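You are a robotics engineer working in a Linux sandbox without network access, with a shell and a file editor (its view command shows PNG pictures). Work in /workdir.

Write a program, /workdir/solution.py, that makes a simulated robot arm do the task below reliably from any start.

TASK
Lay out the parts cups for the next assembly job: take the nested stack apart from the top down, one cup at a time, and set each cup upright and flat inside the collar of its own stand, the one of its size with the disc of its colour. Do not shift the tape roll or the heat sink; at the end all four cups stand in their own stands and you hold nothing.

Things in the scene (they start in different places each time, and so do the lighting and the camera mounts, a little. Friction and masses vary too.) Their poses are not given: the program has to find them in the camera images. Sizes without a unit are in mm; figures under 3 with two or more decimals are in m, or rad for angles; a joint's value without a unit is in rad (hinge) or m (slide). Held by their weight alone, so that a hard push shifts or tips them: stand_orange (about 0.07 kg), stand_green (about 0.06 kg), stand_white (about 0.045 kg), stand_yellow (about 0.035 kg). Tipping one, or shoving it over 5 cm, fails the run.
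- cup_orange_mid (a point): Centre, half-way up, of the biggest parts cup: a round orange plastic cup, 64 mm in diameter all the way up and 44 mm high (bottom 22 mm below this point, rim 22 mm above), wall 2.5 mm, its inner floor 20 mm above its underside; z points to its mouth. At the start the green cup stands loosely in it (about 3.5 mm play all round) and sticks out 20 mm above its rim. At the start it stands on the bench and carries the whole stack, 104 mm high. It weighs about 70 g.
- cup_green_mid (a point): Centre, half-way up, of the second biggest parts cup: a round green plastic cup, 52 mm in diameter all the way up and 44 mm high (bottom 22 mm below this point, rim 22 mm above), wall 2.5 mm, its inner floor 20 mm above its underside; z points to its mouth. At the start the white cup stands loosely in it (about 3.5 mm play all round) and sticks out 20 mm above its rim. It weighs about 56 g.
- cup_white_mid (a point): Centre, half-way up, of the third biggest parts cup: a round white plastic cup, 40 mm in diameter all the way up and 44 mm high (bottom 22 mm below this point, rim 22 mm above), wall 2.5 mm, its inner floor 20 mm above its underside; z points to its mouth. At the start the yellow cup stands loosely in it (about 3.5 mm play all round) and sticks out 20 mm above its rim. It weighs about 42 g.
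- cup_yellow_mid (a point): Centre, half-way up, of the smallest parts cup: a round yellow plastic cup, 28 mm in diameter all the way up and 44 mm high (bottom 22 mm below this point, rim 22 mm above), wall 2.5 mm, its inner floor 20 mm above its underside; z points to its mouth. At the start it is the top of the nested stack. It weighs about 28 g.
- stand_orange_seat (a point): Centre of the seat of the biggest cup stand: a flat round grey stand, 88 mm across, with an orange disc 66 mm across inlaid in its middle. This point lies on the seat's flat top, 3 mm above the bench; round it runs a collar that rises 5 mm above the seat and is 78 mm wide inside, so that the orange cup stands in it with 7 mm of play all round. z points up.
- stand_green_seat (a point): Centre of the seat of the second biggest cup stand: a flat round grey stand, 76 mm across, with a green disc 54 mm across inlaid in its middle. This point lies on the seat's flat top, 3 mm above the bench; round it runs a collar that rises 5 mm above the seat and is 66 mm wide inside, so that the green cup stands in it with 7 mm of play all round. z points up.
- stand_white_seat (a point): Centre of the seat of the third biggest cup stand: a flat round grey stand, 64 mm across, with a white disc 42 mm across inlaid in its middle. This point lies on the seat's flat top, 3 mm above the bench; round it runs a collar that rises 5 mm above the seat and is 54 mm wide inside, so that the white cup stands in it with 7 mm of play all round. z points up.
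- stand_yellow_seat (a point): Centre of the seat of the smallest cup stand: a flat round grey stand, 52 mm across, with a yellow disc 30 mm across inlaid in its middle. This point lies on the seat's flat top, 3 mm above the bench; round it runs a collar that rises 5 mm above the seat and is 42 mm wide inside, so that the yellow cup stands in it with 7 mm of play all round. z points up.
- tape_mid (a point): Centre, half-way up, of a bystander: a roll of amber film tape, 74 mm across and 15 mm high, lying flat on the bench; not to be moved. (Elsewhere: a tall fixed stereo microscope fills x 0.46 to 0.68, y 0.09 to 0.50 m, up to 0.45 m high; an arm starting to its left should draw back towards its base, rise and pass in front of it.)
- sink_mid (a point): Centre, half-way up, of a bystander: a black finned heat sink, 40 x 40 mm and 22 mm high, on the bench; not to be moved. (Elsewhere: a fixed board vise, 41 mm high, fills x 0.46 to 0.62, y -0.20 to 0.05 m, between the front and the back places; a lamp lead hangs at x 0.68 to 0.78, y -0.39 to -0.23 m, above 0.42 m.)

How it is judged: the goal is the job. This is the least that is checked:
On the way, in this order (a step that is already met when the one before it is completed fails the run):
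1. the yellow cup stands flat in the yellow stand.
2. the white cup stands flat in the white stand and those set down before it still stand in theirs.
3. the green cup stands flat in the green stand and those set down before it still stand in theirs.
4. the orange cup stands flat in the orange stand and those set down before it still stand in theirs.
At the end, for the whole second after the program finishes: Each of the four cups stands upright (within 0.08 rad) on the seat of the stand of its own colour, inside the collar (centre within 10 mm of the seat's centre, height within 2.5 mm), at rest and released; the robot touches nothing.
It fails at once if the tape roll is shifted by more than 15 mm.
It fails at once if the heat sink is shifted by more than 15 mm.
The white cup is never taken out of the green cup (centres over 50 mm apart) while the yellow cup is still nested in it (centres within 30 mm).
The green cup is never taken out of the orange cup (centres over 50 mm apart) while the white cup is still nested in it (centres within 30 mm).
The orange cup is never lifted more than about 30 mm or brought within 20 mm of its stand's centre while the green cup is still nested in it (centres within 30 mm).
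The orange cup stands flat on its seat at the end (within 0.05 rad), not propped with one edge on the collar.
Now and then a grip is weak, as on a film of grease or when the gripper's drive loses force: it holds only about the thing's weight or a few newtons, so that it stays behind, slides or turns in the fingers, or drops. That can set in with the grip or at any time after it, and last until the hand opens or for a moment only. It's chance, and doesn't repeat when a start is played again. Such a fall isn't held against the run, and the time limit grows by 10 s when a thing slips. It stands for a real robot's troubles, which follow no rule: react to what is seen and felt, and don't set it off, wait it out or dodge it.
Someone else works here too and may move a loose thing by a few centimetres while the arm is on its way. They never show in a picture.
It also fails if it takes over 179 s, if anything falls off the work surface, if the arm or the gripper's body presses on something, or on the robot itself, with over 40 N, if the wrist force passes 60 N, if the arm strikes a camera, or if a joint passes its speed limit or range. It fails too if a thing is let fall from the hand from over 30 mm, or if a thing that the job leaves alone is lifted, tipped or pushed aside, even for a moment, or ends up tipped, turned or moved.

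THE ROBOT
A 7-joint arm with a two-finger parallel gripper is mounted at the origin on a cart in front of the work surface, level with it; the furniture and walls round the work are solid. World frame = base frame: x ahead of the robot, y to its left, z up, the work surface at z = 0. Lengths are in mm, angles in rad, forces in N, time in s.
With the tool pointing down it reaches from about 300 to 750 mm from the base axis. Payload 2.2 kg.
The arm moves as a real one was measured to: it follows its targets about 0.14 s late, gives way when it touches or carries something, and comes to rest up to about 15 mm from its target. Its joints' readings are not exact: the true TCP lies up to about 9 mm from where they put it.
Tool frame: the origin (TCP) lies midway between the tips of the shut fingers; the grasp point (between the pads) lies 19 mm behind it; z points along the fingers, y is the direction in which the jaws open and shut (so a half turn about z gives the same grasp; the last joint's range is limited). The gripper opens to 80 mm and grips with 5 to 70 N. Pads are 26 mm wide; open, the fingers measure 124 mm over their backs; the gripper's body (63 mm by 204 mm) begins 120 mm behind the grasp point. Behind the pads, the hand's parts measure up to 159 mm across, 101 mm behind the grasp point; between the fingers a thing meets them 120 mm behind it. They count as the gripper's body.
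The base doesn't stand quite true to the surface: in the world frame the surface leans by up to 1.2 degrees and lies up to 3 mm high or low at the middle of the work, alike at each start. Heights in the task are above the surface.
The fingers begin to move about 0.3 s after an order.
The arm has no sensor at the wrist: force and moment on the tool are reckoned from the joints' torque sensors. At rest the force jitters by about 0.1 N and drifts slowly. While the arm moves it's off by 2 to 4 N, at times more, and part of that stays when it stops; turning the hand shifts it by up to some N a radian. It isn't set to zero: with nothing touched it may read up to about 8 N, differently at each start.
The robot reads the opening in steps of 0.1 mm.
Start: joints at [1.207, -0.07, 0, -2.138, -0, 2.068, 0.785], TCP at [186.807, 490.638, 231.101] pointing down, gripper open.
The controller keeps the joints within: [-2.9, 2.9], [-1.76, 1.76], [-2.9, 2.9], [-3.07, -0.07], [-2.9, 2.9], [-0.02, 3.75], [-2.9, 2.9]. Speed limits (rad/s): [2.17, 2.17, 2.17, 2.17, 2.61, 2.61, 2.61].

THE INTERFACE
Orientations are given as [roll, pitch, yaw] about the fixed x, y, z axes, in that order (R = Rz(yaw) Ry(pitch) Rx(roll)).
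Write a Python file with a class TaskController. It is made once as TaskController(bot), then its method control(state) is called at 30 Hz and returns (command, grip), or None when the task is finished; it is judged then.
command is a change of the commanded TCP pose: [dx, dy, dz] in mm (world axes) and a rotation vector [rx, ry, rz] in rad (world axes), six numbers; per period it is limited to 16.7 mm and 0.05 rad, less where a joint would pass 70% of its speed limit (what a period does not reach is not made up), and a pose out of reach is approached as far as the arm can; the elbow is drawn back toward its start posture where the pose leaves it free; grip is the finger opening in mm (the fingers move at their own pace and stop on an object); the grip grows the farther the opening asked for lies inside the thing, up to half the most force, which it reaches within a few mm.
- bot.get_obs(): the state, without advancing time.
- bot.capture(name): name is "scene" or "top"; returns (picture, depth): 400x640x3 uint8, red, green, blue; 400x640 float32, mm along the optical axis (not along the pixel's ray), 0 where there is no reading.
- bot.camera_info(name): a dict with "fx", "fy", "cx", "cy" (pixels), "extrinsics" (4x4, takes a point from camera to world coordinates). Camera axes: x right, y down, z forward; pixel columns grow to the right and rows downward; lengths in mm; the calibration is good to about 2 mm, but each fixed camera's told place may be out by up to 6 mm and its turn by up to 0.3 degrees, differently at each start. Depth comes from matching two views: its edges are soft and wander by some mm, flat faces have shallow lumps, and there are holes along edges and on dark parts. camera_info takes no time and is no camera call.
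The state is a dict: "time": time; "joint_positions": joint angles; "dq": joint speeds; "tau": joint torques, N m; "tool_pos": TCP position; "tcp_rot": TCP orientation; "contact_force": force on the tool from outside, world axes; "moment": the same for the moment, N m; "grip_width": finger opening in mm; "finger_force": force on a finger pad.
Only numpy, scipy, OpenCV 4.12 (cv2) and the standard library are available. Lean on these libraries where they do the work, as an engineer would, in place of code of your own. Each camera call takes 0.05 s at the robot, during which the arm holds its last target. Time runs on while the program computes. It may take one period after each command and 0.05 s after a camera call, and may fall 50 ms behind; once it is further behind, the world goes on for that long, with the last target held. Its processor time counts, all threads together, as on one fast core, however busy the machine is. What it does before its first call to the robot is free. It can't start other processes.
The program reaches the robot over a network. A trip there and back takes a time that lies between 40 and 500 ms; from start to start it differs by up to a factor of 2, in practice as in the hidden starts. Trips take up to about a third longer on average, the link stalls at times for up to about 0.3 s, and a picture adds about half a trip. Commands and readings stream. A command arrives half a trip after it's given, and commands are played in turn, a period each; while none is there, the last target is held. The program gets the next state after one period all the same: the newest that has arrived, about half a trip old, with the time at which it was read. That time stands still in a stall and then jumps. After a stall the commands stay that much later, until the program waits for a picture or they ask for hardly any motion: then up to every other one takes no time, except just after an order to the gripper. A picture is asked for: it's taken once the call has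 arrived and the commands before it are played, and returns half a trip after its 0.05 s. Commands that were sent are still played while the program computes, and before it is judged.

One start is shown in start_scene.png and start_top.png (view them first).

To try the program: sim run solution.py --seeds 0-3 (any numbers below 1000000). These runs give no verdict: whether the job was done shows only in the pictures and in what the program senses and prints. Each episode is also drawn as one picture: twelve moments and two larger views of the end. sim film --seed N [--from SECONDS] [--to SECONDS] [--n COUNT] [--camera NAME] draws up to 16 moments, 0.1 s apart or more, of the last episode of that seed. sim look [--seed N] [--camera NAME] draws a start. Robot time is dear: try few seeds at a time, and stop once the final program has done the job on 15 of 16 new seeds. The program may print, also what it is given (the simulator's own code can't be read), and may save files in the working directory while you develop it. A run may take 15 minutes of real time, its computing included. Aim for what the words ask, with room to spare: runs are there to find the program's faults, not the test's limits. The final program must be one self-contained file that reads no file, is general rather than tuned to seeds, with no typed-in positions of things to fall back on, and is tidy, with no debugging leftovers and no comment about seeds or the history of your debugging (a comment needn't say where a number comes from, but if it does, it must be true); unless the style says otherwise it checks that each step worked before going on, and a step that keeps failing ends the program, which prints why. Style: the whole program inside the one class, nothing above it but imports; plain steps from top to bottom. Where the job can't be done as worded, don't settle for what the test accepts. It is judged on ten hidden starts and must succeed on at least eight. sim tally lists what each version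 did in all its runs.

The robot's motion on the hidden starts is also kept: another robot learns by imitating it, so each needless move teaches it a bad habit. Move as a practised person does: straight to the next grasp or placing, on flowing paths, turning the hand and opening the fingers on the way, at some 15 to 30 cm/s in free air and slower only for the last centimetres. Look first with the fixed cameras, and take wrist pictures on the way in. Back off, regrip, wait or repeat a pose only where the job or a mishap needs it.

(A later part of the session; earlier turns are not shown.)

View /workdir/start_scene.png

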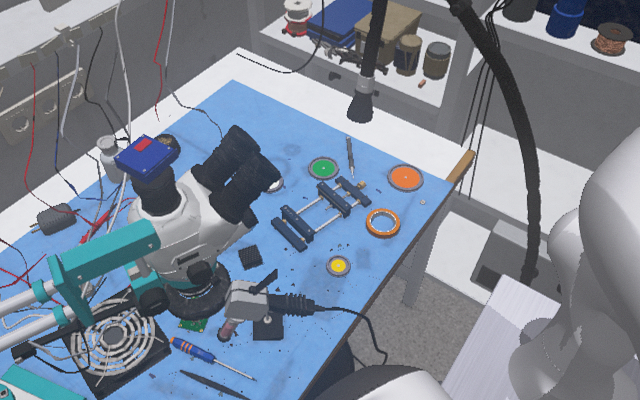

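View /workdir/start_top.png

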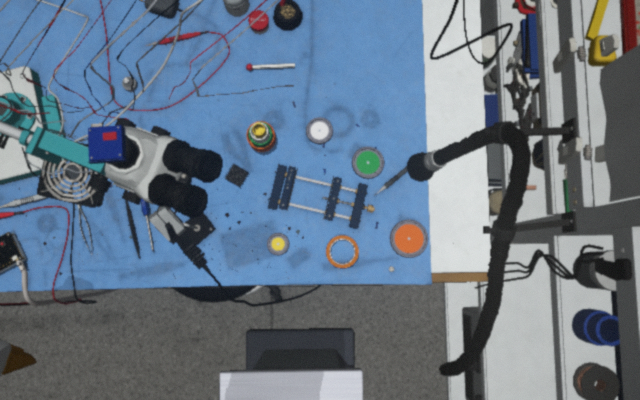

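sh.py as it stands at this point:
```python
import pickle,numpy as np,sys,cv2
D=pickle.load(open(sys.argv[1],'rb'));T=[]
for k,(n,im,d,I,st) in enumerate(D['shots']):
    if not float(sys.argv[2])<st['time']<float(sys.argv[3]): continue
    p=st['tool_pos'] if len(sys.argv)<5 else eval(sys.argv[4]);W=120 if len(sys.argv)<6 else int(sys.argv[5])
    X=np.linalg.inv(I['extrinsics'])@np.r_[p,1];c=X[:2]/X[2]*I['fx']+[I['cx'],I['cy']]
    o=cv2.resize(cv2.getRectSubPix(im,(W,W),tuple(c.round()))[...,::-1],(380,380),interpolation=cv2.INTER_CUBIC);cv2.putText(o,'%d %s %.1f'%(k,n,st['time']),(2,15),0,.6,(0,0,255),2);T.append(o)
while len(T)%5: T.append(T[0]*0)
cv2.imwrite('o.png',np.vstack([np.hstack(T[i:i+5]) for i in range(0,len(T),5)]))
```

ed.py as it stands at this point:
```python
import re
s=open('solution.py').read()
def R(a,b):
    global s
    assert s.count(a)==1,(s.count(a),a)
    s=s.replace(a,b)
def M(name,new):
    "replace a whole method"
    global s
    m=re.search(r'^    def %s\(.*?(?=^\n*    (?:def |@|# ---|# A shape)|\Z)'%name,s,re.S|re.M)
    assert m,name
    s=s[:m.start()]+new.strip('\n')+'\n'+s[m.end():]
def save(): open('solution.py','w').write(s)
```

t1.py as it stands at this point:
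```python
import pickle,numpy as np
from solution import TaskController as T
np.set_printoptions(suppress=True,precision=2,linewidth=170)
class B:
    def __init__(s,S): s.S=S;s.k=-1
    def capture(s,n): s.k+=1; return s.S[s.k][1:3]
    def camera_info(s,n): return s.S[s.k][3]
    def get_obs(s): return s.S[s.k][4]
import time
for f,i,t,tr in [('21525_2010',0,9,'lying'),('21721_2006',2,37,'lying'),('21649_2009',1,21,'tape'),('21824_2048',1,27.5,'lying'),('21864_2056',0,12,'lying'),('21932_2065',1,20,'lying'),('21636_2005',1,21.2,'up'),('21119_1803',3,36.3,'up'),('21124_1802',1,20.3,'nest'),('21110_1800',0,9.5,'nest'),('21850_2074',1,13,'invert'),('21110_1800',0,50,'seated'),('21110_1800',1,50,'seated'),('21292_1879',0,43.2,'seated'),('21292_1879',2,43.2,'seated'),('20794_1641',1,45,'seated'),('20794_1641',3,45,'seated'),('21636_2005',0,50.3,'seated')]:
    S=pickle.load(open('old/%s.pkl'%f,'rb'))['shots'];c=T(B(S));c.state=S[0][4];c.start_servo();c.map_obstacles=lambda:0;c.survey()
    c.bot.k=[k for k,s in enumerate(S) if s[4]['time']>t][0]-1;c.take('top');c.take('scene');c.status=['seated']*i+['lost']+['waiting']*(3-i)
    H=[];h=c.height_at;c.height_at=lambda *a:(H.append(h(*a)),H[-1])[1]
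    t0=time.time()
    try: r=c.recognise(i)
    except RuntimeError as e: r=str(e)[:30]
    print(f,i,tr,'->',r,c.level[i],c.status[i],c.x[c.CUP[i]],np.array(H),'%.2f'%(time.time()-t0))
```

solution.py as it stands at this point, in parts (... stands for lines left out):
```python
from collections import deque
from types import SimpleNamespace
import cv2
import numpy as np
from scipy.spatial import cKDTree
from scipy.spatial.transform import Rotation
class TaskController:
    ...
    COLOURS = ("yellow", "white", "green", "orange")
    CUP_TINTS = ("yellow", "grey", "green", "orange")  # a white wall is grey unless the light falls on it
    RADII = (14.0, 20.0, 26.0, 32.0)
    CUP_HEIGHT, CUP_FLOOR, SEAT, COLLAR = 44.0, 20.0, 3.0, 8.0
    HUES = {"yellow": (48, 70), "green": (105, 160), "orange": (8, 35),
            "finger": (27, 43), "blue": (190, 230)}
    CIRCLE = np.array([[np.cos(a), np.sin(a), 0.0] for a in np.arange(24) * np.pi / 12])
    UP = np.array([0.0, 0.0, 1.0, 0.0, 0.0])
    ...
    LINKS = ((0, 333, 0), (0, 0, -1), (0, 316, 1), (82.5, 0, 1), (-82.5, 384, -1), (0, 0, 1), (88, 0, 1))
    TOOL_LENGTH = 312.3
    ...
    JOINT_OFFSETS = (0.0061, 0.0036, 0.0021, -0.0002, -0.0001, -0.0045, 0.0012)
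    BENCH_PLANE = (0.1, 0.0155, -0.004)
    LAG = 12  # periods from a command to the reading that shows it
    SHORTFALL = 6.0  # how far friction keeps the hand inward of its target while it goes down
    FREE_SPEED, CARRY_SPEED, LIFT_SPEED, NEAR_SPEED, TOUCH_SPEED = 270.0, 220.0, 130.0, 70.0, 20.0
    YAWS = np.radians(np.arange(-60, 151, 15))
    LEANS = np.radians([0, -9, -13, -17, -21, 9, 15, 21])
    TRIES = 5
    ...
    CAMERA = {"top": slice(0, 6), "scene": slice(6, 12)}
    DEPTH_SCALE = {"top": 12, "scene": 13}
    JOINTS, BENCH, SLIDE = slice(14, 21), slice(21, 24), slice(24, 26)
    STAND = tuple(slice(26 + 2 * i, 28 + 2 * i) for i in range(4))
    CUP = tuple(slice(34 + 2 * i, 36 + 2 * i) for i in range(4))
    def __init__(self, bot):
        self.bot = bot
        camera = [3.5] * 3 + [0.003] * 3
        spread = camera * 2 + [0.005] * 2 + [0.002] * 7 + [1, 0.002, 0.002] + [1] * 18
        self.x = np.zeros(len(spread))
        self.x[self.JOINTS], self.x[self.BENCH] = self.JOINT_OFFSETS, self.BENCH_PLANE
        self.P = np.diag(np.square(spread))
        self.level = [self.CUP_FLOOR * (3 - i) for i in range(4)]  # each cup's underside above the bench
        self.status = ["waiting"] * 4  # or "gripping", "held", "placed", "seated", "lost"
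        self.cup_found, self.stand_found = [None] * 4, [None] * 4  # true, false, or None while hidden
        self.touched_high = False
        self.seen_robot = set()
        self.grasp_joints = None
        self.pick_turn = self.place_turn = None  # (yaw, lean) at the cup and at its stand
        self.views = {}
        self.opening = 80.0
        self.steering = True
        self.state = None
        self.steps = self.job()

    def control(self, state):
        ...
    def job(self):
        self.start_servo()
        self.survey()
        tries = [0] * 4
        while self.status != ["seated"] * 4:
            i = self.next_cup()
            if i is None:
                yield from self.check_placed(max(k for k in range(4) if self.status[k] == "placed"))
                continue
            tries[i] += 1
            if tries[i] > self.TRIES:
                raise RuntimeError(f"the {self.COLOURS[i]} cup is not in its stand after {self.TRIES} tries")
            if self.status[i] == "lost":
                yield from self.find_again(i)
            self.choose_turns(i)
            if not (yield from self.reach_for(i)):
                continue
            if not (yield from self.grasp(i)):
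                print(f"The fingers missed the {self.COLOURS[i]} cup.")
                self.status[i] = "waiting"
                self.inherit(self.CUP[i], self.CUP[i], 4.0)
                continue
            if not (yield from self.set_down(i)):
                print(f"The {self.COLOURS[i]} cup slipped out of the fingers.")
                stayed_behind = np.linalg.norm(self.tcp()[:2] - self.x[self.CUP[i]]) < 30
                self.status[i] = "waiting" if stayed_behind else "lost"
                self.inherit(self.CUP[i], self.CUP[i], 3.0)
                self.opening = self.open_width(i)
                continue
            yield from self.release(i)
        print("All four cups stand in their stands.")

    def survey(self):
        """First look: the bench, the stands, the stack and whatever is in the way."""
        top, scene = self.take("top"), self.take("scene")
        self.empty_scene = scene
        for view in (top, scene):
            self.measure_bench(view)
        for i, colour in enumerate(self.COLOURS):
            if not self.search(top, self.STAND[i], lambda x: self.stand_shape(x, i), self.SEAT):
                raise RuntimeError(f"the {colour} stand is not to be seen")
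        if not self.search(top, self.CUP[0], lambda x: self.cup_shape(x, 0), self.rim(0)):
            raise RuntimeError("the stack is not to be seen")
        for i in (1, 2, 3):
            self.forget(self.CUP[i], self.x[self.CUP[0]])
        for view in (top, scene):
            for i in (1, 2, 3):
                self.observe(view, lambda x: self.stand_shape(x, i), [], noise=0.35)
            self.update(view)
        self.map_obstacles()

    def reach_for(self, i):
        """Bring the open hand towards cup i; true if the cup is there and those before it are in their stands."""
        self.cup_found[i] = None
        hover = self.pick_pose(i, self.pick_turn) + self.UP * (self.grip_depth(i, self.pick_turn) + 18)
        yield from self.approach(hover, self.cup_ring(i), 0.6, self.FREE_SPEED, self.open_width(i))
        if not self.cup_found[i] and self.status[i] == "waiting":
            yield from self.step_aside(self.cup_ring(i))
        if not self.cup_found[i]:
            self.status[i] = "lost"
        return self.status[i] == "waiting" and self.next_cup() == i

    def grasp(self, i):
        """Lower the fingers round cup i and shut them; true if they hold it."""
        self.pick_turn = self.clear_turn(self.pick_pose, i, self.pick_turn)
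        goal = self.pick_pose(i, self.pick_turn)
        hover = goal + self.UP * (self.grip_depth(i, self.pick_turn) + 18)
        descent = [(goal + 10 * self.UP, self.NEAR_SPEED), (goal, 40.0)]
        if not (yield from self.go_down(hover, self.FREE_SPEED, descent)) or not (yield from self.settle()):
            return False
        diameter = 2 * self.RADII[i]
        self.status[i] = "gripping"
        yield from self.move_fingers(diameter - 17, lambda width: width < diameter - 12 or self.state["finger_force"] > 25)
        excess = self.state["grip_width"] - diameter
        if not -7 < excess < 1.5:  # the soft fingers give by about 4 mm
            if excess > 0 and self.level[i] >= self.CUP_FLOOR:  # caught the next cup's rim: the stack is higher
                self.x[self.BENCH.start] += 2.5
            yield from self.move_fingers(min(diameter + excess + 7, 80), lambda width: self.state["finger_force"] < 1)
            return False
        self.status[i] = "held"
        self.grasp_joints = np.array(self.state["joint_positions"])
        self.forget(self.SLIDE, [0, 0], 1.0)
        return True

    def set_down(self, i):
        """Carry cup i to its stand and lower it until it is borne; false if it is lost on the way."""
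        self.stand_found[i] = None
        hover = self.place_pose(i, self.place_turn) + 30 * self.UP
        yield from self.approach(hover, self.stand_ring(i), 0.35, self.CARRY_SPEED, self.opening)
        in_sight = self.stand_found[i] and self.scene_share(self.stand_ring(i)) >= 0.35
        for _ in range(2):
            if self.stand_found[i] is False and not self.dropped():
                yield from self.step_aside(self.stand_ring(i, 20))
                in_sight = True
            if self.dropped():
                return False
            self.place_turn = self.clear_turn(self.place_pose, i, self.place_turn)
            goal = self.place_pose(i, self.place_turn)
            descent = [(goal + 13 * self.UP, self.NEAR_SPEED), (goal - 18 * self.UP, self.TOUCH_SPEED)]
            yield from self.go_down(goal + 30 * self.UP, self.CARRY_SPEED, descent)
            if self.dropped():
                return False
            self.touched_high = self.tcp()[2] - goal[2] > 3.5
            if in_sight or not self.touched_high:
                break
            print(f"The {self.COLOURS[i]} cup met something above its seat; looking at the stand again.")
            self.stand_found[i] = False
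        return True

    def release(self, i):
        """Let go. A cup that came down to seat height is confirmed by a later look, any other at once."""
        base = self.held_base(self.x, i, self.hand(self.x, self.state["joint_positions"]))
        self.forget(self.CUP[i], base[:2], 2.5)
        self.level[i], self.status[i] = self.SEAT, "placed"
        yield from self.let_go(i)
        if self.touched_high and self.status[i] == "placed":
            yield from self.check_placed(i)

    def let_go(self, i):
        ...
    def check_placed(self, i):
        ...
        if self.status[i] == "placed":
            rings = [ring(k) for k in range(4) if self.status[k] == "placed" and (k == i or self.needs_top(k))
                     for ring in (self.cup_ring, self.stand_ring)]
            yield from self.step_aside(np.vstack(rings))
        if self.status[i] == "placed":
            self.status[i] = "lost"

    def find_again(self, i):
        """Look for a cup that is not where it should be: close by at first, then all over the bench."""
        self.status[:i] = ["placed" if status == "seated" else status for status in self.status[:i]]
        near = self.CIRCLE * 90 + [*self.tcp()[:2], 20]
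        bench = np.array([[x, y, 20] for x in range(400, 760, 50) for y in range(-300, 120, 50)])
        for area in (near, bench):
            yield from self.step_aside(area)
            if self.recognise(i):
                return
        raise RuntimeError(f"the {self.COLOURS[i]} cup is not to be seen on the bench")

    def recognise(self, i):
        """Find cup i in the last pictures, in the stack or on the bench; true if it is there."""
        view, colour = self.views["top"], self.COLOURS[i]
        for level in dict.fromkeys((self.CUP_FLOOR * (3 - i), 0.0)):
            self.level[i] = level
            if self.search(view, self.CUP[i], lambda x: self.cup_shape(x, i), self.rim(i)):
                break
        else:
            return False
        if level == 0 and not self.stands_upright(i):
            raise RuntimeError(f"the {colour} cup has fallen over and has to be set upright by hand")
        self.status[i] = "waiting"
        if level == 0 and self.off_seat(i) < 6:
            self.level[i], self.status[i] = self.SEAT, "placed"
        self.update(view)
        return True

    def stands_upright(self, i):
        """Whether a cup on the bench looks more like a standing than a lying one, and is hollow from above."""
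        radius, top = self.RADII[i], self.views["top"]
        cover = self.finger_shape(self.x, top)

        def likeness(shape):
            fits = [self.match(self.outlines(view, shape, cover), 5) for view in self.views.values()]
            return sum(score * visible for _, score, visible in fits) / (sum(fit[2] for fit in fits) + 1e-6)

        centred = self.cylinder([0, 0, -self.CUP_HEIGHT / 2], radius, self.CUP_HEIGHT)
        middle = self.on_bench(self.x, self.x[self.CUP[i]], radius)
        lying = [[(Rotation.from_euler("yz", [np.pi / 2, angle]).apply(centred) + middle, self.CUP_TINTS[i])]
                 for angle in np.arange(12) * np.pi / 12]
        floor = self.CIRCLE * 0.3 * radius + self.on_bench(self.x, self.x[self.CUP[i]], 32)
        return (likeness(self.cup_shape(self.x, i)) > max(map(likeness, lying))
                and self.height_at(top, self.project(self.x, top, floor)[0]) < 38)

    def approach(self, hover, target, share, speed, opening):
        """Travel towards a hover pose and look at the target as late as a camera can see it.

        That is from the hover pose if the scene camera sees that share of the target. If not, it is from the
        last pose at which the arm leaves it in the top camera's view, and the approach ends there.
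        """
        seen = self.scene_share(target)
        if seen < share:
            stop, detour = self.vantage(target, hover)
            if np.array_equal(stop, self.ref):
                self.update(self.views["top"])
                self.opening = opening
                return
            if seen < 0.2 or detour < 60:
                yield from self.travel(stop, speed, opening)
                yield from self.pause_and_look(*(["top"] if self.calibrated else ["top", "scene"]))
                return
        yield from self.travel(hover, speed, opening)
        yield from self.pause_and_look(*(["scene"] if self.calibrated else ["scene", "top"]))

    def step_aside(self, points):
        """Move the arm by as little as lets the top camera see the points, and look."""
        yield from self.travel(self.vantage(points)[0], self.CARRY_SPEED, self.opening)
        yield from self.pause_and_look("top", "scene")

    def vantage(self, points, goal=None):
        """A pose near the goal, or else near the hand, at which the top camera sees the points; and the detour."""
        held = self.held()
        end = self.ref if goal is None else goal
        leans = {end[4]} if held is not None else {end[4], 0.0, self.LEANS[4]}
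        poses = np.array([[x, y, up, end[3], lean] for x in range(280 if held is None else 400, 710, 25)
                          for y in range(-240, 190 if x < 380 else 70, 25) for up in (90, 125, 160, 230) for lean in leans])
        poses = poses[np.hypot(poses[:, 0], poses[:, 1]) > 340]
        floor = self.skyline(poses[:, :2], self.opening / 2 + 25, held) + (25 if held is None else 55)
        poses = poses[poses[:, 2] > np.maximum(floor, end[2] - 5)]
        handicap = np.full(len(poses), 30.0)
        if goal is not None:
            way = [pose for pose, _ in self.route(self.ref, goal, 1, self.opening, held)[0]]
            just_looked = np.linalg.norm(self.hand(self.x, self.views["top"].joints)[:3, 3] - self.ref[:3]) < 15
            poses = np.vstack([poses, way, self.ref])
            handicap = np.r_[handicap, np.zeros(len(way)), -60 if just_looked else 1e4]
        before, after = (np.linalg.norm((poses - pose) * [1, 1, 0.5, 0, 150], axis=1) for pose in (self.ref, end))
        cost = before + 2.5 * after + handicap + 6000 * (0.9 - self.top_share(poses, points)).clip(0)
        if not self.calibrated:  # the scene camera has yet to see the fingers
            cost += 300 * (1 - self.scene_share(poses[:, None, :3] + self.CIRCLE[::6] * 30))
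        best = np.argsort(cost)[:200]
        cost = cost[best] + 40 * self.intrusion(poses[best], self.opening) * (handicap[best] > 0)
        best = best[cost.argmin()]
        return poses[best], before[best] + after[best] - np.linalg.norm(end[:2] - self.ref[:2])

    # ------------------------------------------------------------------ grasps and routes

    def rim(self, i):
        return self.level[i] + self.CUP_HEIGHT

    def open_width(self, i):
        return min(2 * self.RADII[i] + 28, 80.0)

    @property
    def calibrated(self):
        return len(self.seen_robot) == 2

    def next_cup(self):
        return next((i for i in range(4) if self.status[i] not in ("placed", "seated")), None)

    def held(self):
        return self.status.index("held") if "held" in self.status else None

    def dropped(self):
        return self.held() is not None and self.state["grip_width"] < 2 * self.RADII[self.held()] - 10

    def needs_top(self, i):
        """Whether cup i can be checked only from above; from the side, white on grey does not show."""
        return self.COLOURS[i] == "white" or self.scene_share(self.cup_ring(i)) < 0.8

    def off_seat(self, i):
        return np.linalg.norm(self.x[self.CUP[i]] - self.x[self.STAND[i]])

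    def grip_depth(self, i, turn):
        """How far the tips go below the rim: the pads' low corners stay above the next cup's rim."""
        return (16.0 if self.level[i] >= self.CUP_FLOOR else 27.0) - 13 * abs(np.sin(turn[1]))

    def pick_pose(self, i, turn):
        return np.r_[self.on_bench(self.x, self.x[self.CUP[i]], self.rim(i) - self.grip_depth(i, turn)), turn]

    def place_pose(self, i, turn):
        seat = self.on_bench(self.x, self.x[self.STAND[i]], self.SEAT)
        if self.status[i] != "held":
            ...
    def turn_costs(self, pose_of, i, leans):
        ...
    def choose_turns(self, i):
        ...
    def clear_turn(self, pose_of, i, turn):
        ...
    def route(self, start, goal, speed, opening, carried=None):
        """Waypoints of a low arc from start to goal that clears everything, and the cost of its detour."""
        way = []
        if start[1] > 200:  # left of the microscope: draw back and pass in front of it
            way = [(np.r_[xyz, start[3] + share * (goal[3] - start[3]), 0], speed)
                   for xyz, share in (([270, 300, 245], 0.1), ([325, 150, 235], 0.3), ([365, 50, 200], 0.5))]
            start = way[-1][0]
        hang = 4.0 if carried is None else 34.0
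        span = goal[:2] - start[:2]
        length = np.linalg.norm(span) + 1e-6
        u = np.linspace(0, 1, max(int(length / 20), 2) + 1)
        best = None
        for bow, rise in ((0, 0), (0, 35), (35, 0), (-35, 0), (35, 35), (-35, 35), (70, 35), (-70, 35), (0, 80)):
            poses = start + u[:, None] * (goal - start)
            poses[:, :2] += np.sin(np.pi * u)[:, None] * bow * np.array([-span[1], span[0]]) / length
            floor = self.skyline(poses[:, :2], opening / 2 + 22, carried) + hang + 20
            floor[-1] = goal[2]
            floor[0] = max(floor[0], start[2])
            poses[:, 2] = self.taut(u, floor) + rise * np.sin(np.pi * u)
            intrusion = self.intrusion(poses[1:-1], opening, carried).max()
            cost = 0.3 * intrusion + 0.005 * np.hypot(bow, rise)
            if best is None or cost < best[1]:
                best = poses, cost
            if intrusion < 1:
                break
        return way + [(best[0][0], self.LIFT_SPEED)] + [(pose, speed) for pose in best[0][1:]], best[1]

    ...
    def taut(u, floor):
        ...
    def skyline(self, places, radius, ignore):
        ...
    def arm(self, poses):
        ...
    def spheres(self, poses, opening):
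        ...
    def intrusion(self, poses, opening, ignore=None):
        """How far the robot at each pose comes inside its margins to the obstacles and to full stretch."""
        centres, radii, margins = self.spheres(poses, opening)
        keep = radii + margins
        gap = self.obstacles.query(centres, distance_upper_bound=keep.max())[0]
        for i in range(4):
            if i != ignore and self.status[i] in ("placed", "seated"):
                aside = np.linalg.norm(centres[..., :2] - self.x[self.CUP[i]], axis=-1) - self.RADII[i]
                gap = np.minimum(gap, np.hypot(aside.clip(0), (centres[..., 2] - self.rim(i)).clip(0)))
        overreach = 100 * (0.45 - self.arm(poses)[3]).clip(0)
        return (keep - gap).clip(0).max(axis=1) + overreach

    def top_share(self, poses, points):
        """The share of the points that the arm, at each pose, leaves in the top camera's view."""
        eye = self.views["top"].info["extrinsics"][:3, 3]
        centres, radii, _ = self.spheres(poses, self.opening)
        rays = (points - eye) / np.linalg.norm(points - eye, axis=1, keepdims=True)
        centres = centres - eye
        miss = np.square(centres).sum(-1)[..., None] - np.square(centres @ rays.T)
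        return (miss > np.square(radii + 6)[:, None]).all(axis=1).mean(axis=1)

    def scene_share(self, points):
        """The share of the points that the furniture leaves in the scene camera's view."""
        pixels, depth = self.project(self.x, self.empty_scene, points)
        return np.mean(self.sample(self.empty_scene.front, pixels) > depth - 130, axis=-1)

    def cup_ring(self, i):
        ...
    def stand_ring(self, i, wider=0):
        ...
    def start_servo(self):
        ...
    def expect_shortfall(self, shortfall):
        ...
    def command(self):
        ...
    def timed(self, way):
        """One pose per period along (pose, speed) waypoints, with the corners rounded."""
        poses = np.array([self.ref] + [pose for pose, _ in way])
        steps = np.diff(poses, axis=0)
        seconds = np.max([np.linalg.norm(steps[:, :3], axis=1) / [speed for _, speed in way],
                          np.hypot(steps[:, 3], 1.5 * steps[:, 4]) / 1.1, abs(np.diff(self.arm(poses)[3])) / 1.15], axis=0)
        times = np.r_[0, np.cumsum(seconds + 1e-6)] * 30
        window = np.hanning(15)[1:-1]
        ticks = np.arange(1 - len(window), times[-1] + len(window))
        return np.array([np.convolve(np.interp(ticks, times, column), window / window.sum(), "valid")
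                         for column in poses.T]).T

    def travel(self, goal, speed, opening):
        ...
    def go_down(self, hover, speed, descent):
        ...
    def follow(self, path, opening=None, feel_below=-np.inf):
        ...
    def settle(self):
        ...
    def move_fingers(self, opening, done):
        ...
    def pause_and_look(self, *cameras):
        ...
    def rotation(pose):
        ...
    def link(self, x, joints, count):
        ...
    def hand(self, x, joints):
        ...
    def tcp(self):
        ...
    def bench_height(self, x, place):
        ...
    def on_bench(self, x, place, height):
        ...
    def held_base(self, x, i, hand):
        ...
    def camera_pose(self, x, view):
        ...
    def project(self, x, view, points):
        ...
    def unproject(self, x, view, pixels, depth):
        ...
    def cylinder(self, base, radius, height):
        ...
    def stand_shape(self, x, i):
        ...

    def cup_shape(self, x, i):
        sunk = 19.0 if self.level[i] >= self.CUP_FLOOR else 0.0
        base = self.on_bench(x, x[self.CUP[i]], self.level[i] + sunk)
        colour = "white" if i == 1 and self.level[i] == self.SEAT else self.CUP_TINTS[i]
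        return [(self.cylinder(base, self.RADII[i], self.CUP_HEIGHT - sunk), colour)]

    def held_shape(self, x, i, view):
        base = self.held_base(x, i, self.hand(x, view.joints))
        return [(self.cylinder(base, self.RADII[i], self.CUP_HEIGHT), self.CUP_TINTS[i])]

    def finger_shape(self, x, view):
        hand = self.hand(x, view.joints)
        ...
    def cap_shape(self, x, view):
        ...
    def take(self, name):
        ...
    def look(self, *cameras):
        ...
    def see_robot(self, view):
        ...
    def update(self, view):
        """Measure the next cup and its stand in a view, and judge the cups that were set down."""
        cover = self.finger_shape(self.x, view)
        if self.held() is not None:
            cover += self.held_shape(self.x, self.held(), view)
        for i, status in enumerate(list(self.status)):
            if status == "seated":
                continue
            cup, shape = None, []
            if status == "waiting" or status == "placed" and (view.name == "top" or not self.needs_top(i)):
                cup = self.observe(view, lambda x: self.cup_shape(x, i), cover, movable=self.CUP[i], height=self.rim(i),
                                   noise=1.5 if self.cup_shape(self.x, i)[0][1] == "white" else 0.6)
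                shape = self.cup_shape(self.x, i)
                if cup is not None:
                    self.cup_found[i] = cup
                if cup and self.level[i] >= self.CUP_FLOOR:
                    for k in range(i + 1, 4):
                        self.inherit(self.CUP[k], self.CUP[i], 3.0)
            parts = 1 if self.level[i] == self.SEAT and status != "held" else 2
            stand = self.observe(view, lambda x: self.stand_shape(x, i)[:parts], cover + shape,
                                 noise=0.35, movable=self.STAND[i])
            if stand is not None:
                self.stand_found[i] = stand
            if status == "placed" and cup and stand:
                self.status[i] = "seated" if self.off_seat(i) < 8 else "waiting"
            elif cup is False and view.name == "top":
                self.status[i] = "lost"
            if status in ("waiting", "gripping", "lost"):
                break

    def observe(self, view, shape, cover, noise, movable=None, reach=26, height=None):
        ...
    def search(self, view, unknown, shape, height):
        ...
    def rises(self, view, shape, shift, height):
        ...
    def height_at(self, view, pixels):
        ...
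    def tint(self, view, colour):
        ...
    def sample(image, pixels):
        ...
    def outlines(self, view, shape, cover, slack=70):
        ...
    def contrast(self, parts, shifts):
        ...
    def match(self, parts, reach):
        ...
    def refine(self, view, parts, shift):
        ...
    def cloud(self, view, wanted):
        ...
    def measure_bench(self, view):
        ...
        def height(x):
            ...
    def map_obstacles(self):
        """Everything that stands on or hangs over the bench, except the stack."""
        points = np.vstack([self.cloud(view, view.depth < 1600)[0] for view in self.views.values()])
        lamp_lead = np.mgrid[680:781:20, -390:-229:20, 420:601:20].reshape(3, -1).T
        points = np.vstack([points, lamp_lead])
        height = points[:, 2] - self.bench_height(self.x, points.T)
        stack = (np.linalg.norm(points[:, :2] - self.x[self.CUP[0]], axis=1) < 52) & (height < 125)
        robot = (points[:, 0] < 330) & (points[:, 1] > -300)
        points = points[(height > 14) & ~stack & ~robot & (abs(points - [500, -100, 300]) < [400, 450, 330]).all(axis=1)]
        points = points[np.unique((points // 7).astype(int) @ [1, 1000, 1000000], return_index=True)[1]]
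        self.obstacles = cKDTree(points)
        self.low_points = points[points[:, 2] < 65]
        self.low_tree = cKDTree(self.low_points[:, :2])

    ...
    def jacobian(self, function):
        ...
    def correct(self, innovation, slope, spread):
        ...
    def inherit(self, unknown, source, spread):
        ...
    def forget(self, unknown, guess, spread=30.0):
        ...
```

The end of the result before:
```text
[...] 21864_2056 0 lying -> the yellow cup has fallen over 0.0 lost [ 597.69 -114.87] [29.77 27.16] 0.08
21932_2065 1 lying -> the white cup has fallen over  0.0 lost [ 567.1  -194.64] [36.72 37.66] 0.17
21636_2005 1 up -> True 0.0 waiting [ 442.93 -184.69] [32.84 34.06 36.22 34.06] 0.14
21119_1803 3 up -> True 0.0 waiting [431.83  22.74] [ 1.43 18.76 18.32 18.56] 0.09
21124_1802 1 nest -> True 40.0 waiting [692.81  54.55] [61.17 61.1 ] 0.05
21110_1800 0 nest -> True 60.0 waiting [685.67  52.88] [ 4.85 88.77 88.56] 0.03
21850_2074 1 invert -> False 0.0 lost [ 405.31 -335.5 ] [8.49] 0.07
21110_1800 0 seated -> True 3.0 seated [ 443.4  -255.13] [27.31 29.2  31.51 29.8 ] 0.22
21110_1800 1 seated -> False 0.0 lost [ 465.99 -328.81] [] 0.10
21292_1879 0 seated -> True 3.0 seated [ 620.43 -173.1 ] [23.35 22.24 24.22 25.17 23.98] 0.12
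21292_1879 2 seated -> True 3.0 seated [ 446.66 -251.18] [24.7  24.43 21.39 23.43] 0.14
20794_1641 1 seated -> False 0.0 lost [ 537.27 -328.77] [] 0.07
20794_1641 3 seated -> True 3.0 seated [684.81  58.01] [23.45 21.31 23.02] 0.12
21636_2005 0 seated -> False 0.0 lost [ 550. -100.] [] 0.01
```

```bash
cd /workdir; python3 sh.py old/21636_2005.pkl 21 24 "[440,-186,30]" 60; cp o.png o3.png; python3 sh.py old/21636_2005.pkl 50 53 "[445,28,30]" 60; python3 -c "
import cv2,numpy as np
cv2.imwrite('o.png',np.vstack([cv2.imread('o3.png'),cv2.imread('o.png')]))"
```

View /workdir/o.png

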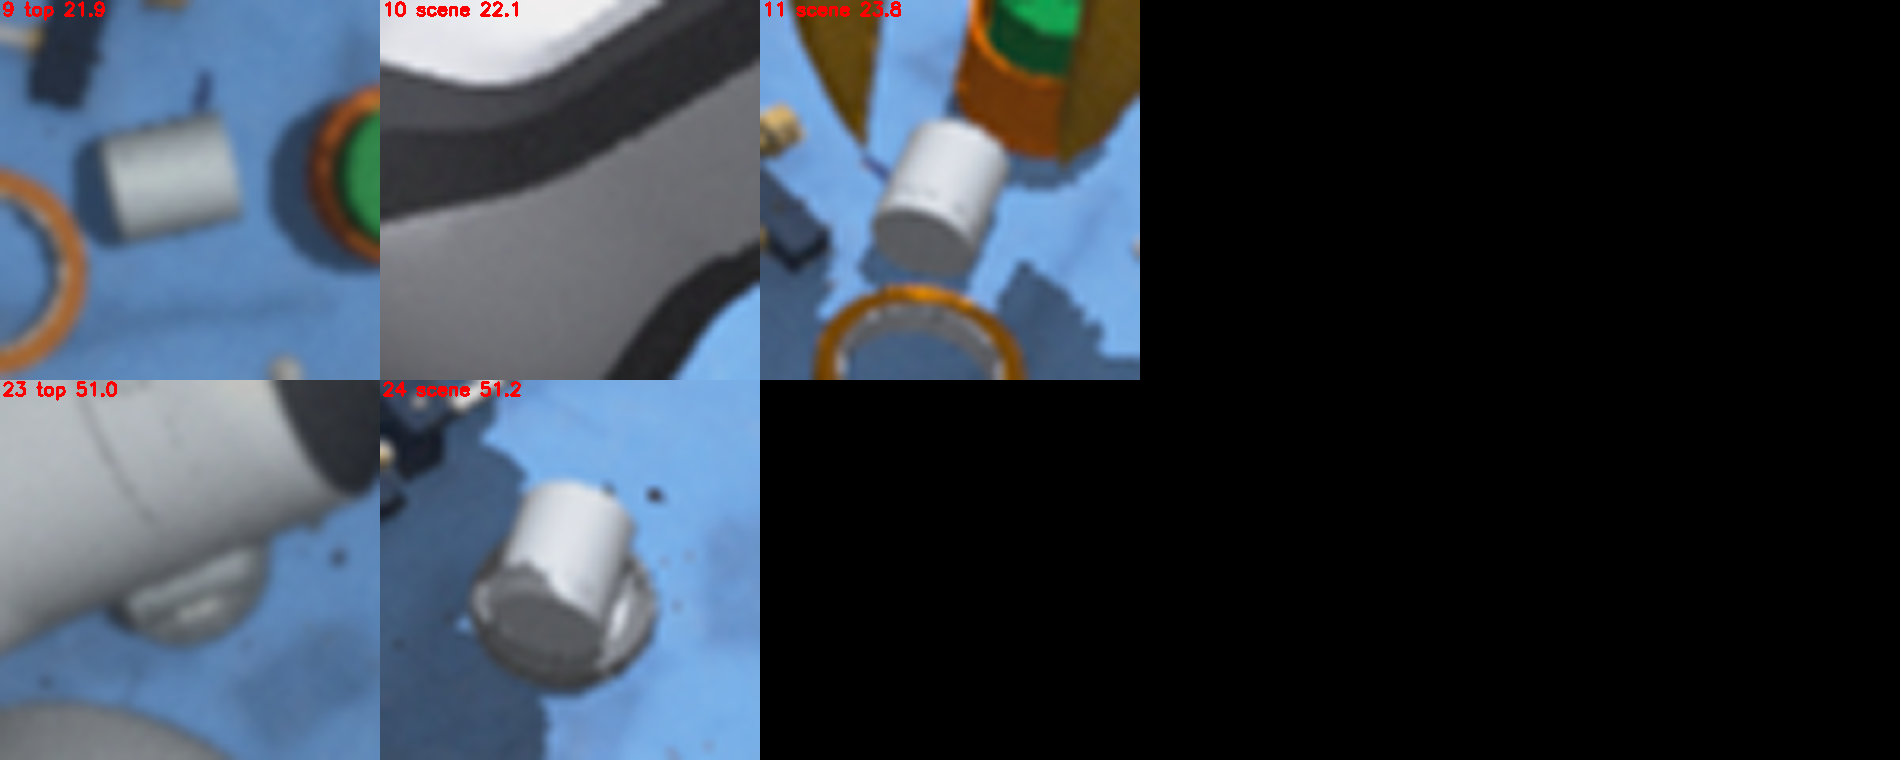

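```bash
cd /workdir; cat > e5.py <<'E'
from ed import *
R("TRIES = 5","TRIES = 7")
R('"placed", "seated", "lost"\n','"placed", "seated", "lost", "fallen"\n        self.mouth = None  # the way a fallen cup\'s mouth points\n')
R('''            self.choose_turns(i)
            if not''','''            if self.status[i] == "fallen":
                print(f"The {self.COLOURS[i]} cup has fallen over.")
                yield from self.turn_over(i)
                continue
            self.choose_turns(i)
            if not''')
R('''            if not (yield from self.grasp(i)):''','''            self.pick_turn = self.clear_turn(self.pick_pose, i, self.pick_turn)
            if not (yield from self.grasp(i, self.pick_pose(i, self.pick_turn), self.rim(i))):''')
R('''    def grasp(self, i):
        """Lower the fingers round cup i and shut them; true if they hold it."""
        self.pick_turn = self.clear_turn(self.pick_pose, i, self.pick_turn)
        goal = self.pick_pose(i, self.pick_turn)
        hover = goal + self.UP * (self.grip_depth(i, self.pick_turn) + 18)
''','''    def grasp(self, i, goal, top):
        """Lower the fingers round cup i, which is `top` high, and shut them; true if they hold it."""
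        hover = self.above(goal, top)
''')
R("self.pick_pose(i, self.pick_turn) + self.UP * (self.grip_depth(i, self.pick_turn) + 18)\n        yield from self.approach","self.above(self.pick_pose(i, self.pick_turn), self.rim(i))\n        yield from self.approach")
R('''    def pick_pose(self''','''    def above(self, pose, height):
        """The pose raised until the tips are clear of a thing of that height."""
        return np.r_[self.on_bench(self.x, pose, height + 18), pose[3:]]

    def pick_pose(self''')
R('''            goal = self.place_pose(i, self.place_turn)
            descent = [(goal + 13 * self.UP, self.NEAR_SPEED), (goal - 18 * self.UP, self.TOUCH_SPEED)]
            yield from self.go_down(goal + 30 * self.UP, self.CARRY_SPEED, descent)
''','''            goal = self.place_pose(i, self.place_turn)
            yield from self.touch_down(goal, self.CARRY_SPEED)
''')
R('''    def release(self''','''    def touch_down(self, goal, speed):
        descent = [(goal + 13 * self.UP, self.NEAR_SPEED), (goal - 18 * self.UP, self.TOUCH_SPEED)]
        yield from self.go_down(goal + 30 * self.UP, speed, descent)

    def release(self''')
M('find_again','''
    def find_again(self, i):
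        """Look for a cup that is not where it should be: close by at first, then all over the bench."""
        self.status[:i] = ["placed" if status == "seated" else status for status in self.status[:i]]
        near = self.CIRCLE * 90 + [*self.tcp()[:2], 20]
        bench = np.array([[x, y, 20] for x in range(400, 760, 50) for y in range(-300, 120, 50)])
        for area in (near, bench):
            yield from self.step_aside(area)
            if not self.recognise(i):
                continue
            ring = self.cup_ring(i)
            if self.status[i] == "fallen" and min(self.arm_leaves(self.ref[None], ring, name) for name in self.views) < 0.9:
                yield from self.step_aside(ring, ("top", "scene"))
                if not self.recognise(i):
                    continue
            return
        raise RuntimeError(f"the {self.COLOURS[i]} cup is not to be seen on the bench")
''')
M('recognise','''
    def recognise(self, i):
        """Find cup i in the last pictures: in its stand, in the stack, or anywhere on the bench."""
        view, standing = self.views["top"], lambda x: self.cup_shape(x, i)
        seats = [(self.SEAT, self.STAND[i])] + [(self.CUP_FLOOR * (3 - i), self.CUP[i + 1]) for _ in range(i < 3)]
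        for self.level[i], seat in seats:
            self.inherit(self.CUP[i], seat, 4.0)
            found = self.observe(view, standing, [], noise=1.0, movable=self.CUP[i], reach=4, height=self.rim(i))
            if found and self.hollow(i):
                self.status[i] = "placed" if self.level[i] == self.SEAT else "waiting"
                self.update(view)
                return True
        self.level[i] = 0.0
        shapes = [standing] + [lambda x, a=a: self.lying_shape(x, i, a) for a in np.arange(4) * np.pi / 4]
        if not any(self.search(view, self.CUP[i], shape, 50) for shape in shapes):
            return False
        angle = max(np.arange(24) * np.pi / 24, key=lambda a: self.likeness(self.lying_shape(self.x, i, a)))
        if self.likeness(self.lying_shape(self.x, i, angle)) > self.likeness(standing(self.x)):
            self.observe(view, lambda x: self.lying_shape(x, i, angle), [], noise=0.6, movable=self.CUP[i], reach=6)
            self.status[i], self.mouth = "fallen", self.mouth_of(i, np.array([np.cos(angle), np.sin(angle), 0]))
        elif self.hollow(i):
            self.status[i], self.mouth = "waiting", None
            self.update(view)
        else:
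            self.status[i], self.mouth = "fallen", np.array([0.0, 0.0, -1.0])
        return True

    def likeness(self, shape):
        """How much of a shape's outline the two cameras confirm."""
        fits = [self.match(self.outlines(view, shape, self.finger_shape(self.x, view)), 5) for view in self.views.values()]
        return sum(score * visible for _, score, visible in fits)

    def hollow(self, i):
        """Whether the top camera sees down to the floor of cup i."""
        view = self.views["top"]
        middle = self.CIRCLE * 0.3 * self.RADII[i] + self.on_bench(self.x, self.x[self.CUP[i]], self.level[i] + 30)
        return self.height_at(view, self.project(self.x, view, middle)[0]) < self.level[i] + 33

    def mouth_of(self, i, axis):
        """Which way along its axis a lying cup opens: as it was laid down, or by the depth of the end in view."""
        if self.mouth is not None and abs(self.mouth @ axis) > 0.7:
            return axis * np.sign(self.mouth @ axis)
        view, radius = self.views["scene"], self.RADII[i]
        middle = self.on_bench(self.x, self.x[self.CUP[i]], radius)
        to_eye = view.info["extrinsics"][:3, 3] - middle
        axis = axis * np.sign(axis @ to_eye)
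        side = to_eye - axis * (axis @ to_eye)
        end = middle + axis * self.CUP_HEIGHT / 2 + 0.3 * radius * self.CIRCLE[:, :2] @ [[axis[1], -axis[0], 0], [0, 0, 1]]
        barrel = middle + radius * side / np.linalg.norm(side) + np.linspace(-12, 12, 9)[:, None] * axis
        beyond = []
        for points in (end, barrel):
            pixels, expected = self.project(self.x, view, points)
            beyond.append(np.median(self.sample(view.depth, pixels) - expected))
        return axis if beyond[0] - beyond[1] > 6 else -axis

    def turn_over(self, i):
        """Give a fallen cup a quarter turn about the jaws' axis and put it down on a free spot.

        That stands a lying cup up, and lays an upside-down cup on its side.
        """
        pick, place, mouth = self.plan_turn_over(i)
        top = self.CUP_HEIGHT if self.mouth[2] else 2 * self.RADII[i]
        yield from self.travel(self.above(pick, top + 8), self.MISHAP_SPEED, self.open_width(i))
        if (yield from self.grasp(i, pick, top + 8)):
            yield from self.touch_down(place, self.MISHAP_SPEED)
            self.status[i], self.mouth = "lost", mouth
            self.forget(self.CUP[i], place[:2])
            yield from self.let_go(i)
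        self.status[i] = "lost"

    def plan_turn_over(self, i):
        """The hand's poses before and after the quarter turn, and the way the mouth then points."""
        radius, opening = self.RADII[i], self.open_width(i)
        heights = (self.CUP_HEIGHT / 2, radius) if self.mouth[2] else (radius, self.CUP_HEIGHT / 2)
        heading = np.arctan2(self.mouth[1], self.mouth[0])
        spots, plans = self.free_spots(i), []
        for side, lean in ((side, lean) for side in (1, -1) for lean in np.radians([25, 35, 45, 60])):
            past = min(10, (heights[0] - 4 - 13 * np.sin(lean)) / np.cos(lean),
                       (heights[1] - 4 - 13 * np.cos(lean)) / np.sin(lean))
            yaws = self.YAWS if self.mouth[2] else [(heading + np.pi * (side < 0) + 2.3) % (2 * np.pi) - 2.3]
            ends = []
            for places, height, angles, tilt in (([self.x[self.CUP[i]]], heights[0], yaws, lean),
                                                 (spots, heights[1], self.YAWS[::2], lean - np.pi / 2)):
                poses = np.array([[*self.on_bench(self.x, place, height), yaw, side * tilt]
                                  for place in places for yaw in angles])
                poses[:, :3] += past * self.rotation(poses).as_matrix()[:, :, 2]
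                ends.append((poses, self.intrusion(poses, opening, i)))
            (picks, pick_costs), (places, place_costs) = ends
            pick = picks[(pick_costs + 5 * abs(picks[:, 3] - self.ref[3])).argmin()]
            costs = pick_costs.min() + place_costs + 0.02 * np.linalg.norm((places - pick) * [1, 1, 0, 150, 0], axis=1)
            plans += [(costs[k] + 5 * abs(lean - np.pi / 4), pick, places[k]) for k in np.argsort(costs)[:3]]
        plans = [(cost + 3 * self.route(self.ref, pick + 50 * self.UP, 1, opening)[1]
                  + 3 * self.route(pick, place + 30 * self.UP, 1, opening, i)[1], pick, place)
                 for cost, pick, place in sorted(plans, key=lambda plan: plan[0])[:8]]
        cost, pick, place = min(plans, key=lambda plan: plan[0])
        if cost > 45:
            raise RuntimeError(f"the fallen {self.COLOURS[i]} cup lies where the hand cannot safely turn it over")
        return pick, place, (self.rotation(place) * self.rotation(pick).inv()).apply(self.mouth)

    def free_spots(self, i):
        """Places on the bare mat with room for cup i and the fingers round it."""
        spots = np.array([[x, y, 0.0] for x in range(380, 740, 25) for y in range(-290, 100, 25)])
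        disc = np.vstack([self.CIRCLE * share * (self.RADII[i] + 20) for share in (0.4, 0.7, 1)])
        view = self.first_views["top"]
        free = self.sample(self.tint(view, "blue"), self.project(self.x, view, spots[:, None] + disc)[0]).mean(axis=1) > 0.9
        free &= self.low_tree.query(spots[:, :2])[0] > self.RADII[i] + 25
        for k in range(4):
            free &= np.linalg.norm(spots[:, :2] - self.x[self.STAND[k]], axis=1) > self.RADII[i] + self.RADII[k] + 30
        return spots[free & (np.hypot(spots[:, 0], spots[:, 1]) < 720)]
''')
M('stands_upright','')
R("    YAWS =","    MISHAP_SPEED = 150.0\n    YAWS =")
R("self.empty_scene = scene","self.first_views = dict(self.views)")
R('''        pixels, depth = self.project(self.x, self.empty_scene, points)
        return np.mean(self.sample(self.empty_scene.front''','''        pixels, depth = self.project(self.x, self.first_views["scene"], points)
        return np.mean(self.sample(self.first_views["scene"].front''')
R('''    def top_share(self, poses, points):
        """The share of the points that the arm, at each pose, leaves in the top camera's view."""
        eye = self.views["top"]''','''    def arm_leaves(self, poses, points, camera):
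        """The share of the points that the arm, at each pose, leaves in a camera's view."""
        eye = self.views[camera]''')
R("def step_aside(self, points):","def step_aside(self, points, cameras=(\"top\",)):")
R("lets the top camera see the points, and look","lets the cameras see the points, and look")
R("self.vantage(points)[0]","self.vantage(points, cameras=cameras)[0]")
R("def vantage(self, points, goal=None):","def vantage(self, points, goal=None, cameras=(\"top\",)):")
R("at which the top camera sees the points; and the detour","at which the cameras see the points; and the detour")
R("{end[4], 0.0, self.LEANS[4]}","{np.clip(end[4], -0.37, 0.37), 0.0, -0.37}")
R("cost = before + 2.5 * after + handicap + 6000 * (0.9 - self.top_share(poses, points)).clip(0)","hidden = sum((0.92 - self.arm_leaves(poses, points, camera)).clip(0) for camera in cameras)\n        cost = before + 2.5 * after + handicap + 6000 * hidden")
R('''"gripping", "lost"):''','''"gripping", "lost", "fallen"):''')
R('''    def held_shape(self''','''    def lying_shape(self, x, i, angle):
        c, s = np.cos(angle), np.sin(angle)
        points = self.cylinder([0, 0, -self.CUP_HEIGHT / 2], self.RADII[i], self.CUP_HEIGHT) @ [[0, 0, 1], [s, -c, 0], [c, s, 0]]
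        return [(points + self.on_bench(x, x[self.CUP[i]], self.RADII[i]), self.CUP_TINTS[i])]

    def held_shape(self''')
R('''        overreach = 100 * (0.45 - self.arm(poses)[3]).clip(0)
        return (keep - gap).clip(0).max(axis=1) + overreach''','''        over_bench = centres[..., 2] - self.bench_height(self.x, centres.T).T
        gap = np.where(radii > 18, np.minimum(gap, over_bench), gap)
        return (keep - gap).clip(0).max(axis=1) + 100 * self.strain(poses)

    def strain(self, poses):
        """How far each pose lies beyond the comfortable range of the elbow and the wrist's joints."""
        wrist, across, forearm, elbow = self.arm(poses)
        finger_side, _, axis = self.rotation(poses).as_matrix().transpose(2, 0, 1)
        dot = lambda a, b: (a * b).sum(axis=1)
        twist = np.arctan2(dot(finger_side, across), dot(finger_side, np.cross(axis, across)))
        twist = (twist - np.pi / 4 + np.pi) % (2 * np.pi) - np.pi
        roll = dot(across[:, :2], wrist[:, 1::-1] * [-1, 1]) / np.linalg.norm(wrist[:, :2], axis=1)
        return sum(over.clip(0) for over in (0.45 - elbow, elbow - 2.4, abs(twist) - 2.65, 0.3 - roll,
                                             3 * (dot(forearm, axis) - 0.93)))''')
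R("to the obstacles and to full stretch.","to the obstacles and to its joints' limits.")
R('''        seconds = np.max([np.linalg.norm(steps[:, :3], axis=1) / [speed for _, speed in way],
                          np.hypot(steps[:, 3], 1.5 * steps[:, 4]) / 1.1, abs(np.diff(self.arm(poses)[3])) / 1.15], axis=0)
''','''        speeds = np.array([speed for _, speed in way])
        turns = np.maximum(np.hypot(steps[:, 3], 1.5 * steps[:, 4]), abs(np.diff(self.arm(poses)[3])))
        seconds = np.maximum(np.linalg.norm(steps[:, :3], axis=1) / speeds, turns / np.clip(speeds / 200, 0.65, 1.12))
''')
R("u = np.linspace(0, 1, max(int(length / 20), 2) + 1)","u = np.linspace(0, 1, 1 + int(max(length / 20, abs(goal - start)[3:].max() / 0.15, 2)))")
R("(-70, 35), (0, 80)):","(-70, 35), (0, 80), (0, 150)):")
R('''        points = np.vstack([points, lamp_lead])
''','''        tape = self.cloud(self.views["top"], self.tint(self.views["top"], "orange") > 0.9)[0]
        tape = tape[(np.linalg.norm(tape[:, :2] - self.x[self.STAND[3]], axis=1) > 44) & (tape[:, 2] < 30)]
        tape[:, 2] = self.bench_height(self.x, tape.T) + 15  # too thin to stand out in the depth
        points = np.vstack([points, lamp_lead, tape])
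''')
import ed; ed.s=re.sub(r'\n\n\n+(    [d@#])',r'\n\n\1',ed.s)
save()
E
python3 e5.py; python3 - <<'E'
s=open('/workdir/t1.py').read()
s=s.replace("c.map_obstacles=lambda:0;","").replace("(time.time()-t0))","""(time.time()-t0),c.mouth)
    if c.status[i]=='fallen':
        c.ref=np.r_[c.tcp(),2.1,0];t0=time.time()
        for k in range(i): c.level[k]=3;c.x[c.CUP[k]]=c.x[c.STAND[k]]
        for sg in (1,-1):
          c.mouth=c.mouth*sg
          try:
            a,b,m=c.plan_turn_over(i);print('     ',a[:3].round(),np.degrees(a[3:]).round(),b[:3].round(),np.degrees(b[3:]).round(),m,c.intrusion(np.array([a,b]),c.open_width(i),i),len(c.free_spots(i)),'%.2f'%(time.time()-t0))
          except RuntimeError as e: print('     ',e)""")
s=s.replace("c.bot.k=[k","[c.inherit(c.CUP[k],c.CUP[0],3) for k in (1,2,3)];c.bot.k=[k")
open('/workdir/t1.py','w').write(s)
E
OMP_NUM_THREADS=1 python3 t1.py
```

```text
21525_2010 0 lying -> True 0.0 fallen [ 420.91 -185.41] [ 2.81  2.57 30.22] 0.13 [ 0.61 -0.79 -0.  ]
      [ 420. -184.    8.] [128. -25.] [ 378. -244.   18.] [60. 65.] [0. 0. 1.] [0. 0.] 21 0.22
      [ 422. -187.    8.] [128.  25.] [380. -35.  17.] [ 90. -65.] [-0. -0.  1.] [13.72  0.92] 21 0.74
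21721_2006 2 lying -> True 0.0 fallen [616.37 -64.13] [ 9.73 43.1 ] 0.13 [-0.97  0.26  0.  ]
Traceback (most recent call last):
  File "/workdir/t1.py", line 24, in <module>
    a,b,m=c.plan_turn_over(i);print('     ',a[:3].round(),np.degrees(a[3:]).round(),b[:3].round(),np.degrees(b[3:]).round(),m,c.intrusion(np.array([a,b]),c.open_width(i),i),len(c.free_spots(i)),'%.2f'%(time.time()-t0))
          ~~~~~~~~~~~~~~~~^^^
  File "/workdir/solution.py", line 326, in plan_turn_over
    poses[:, :3] += past * self.rotation(poses).as_matrix()[:, :, 2]
    ~~~~~^^^^^^^
IndexError: too many indices for array: array is 1-dimensional, but 2 were indexed
```

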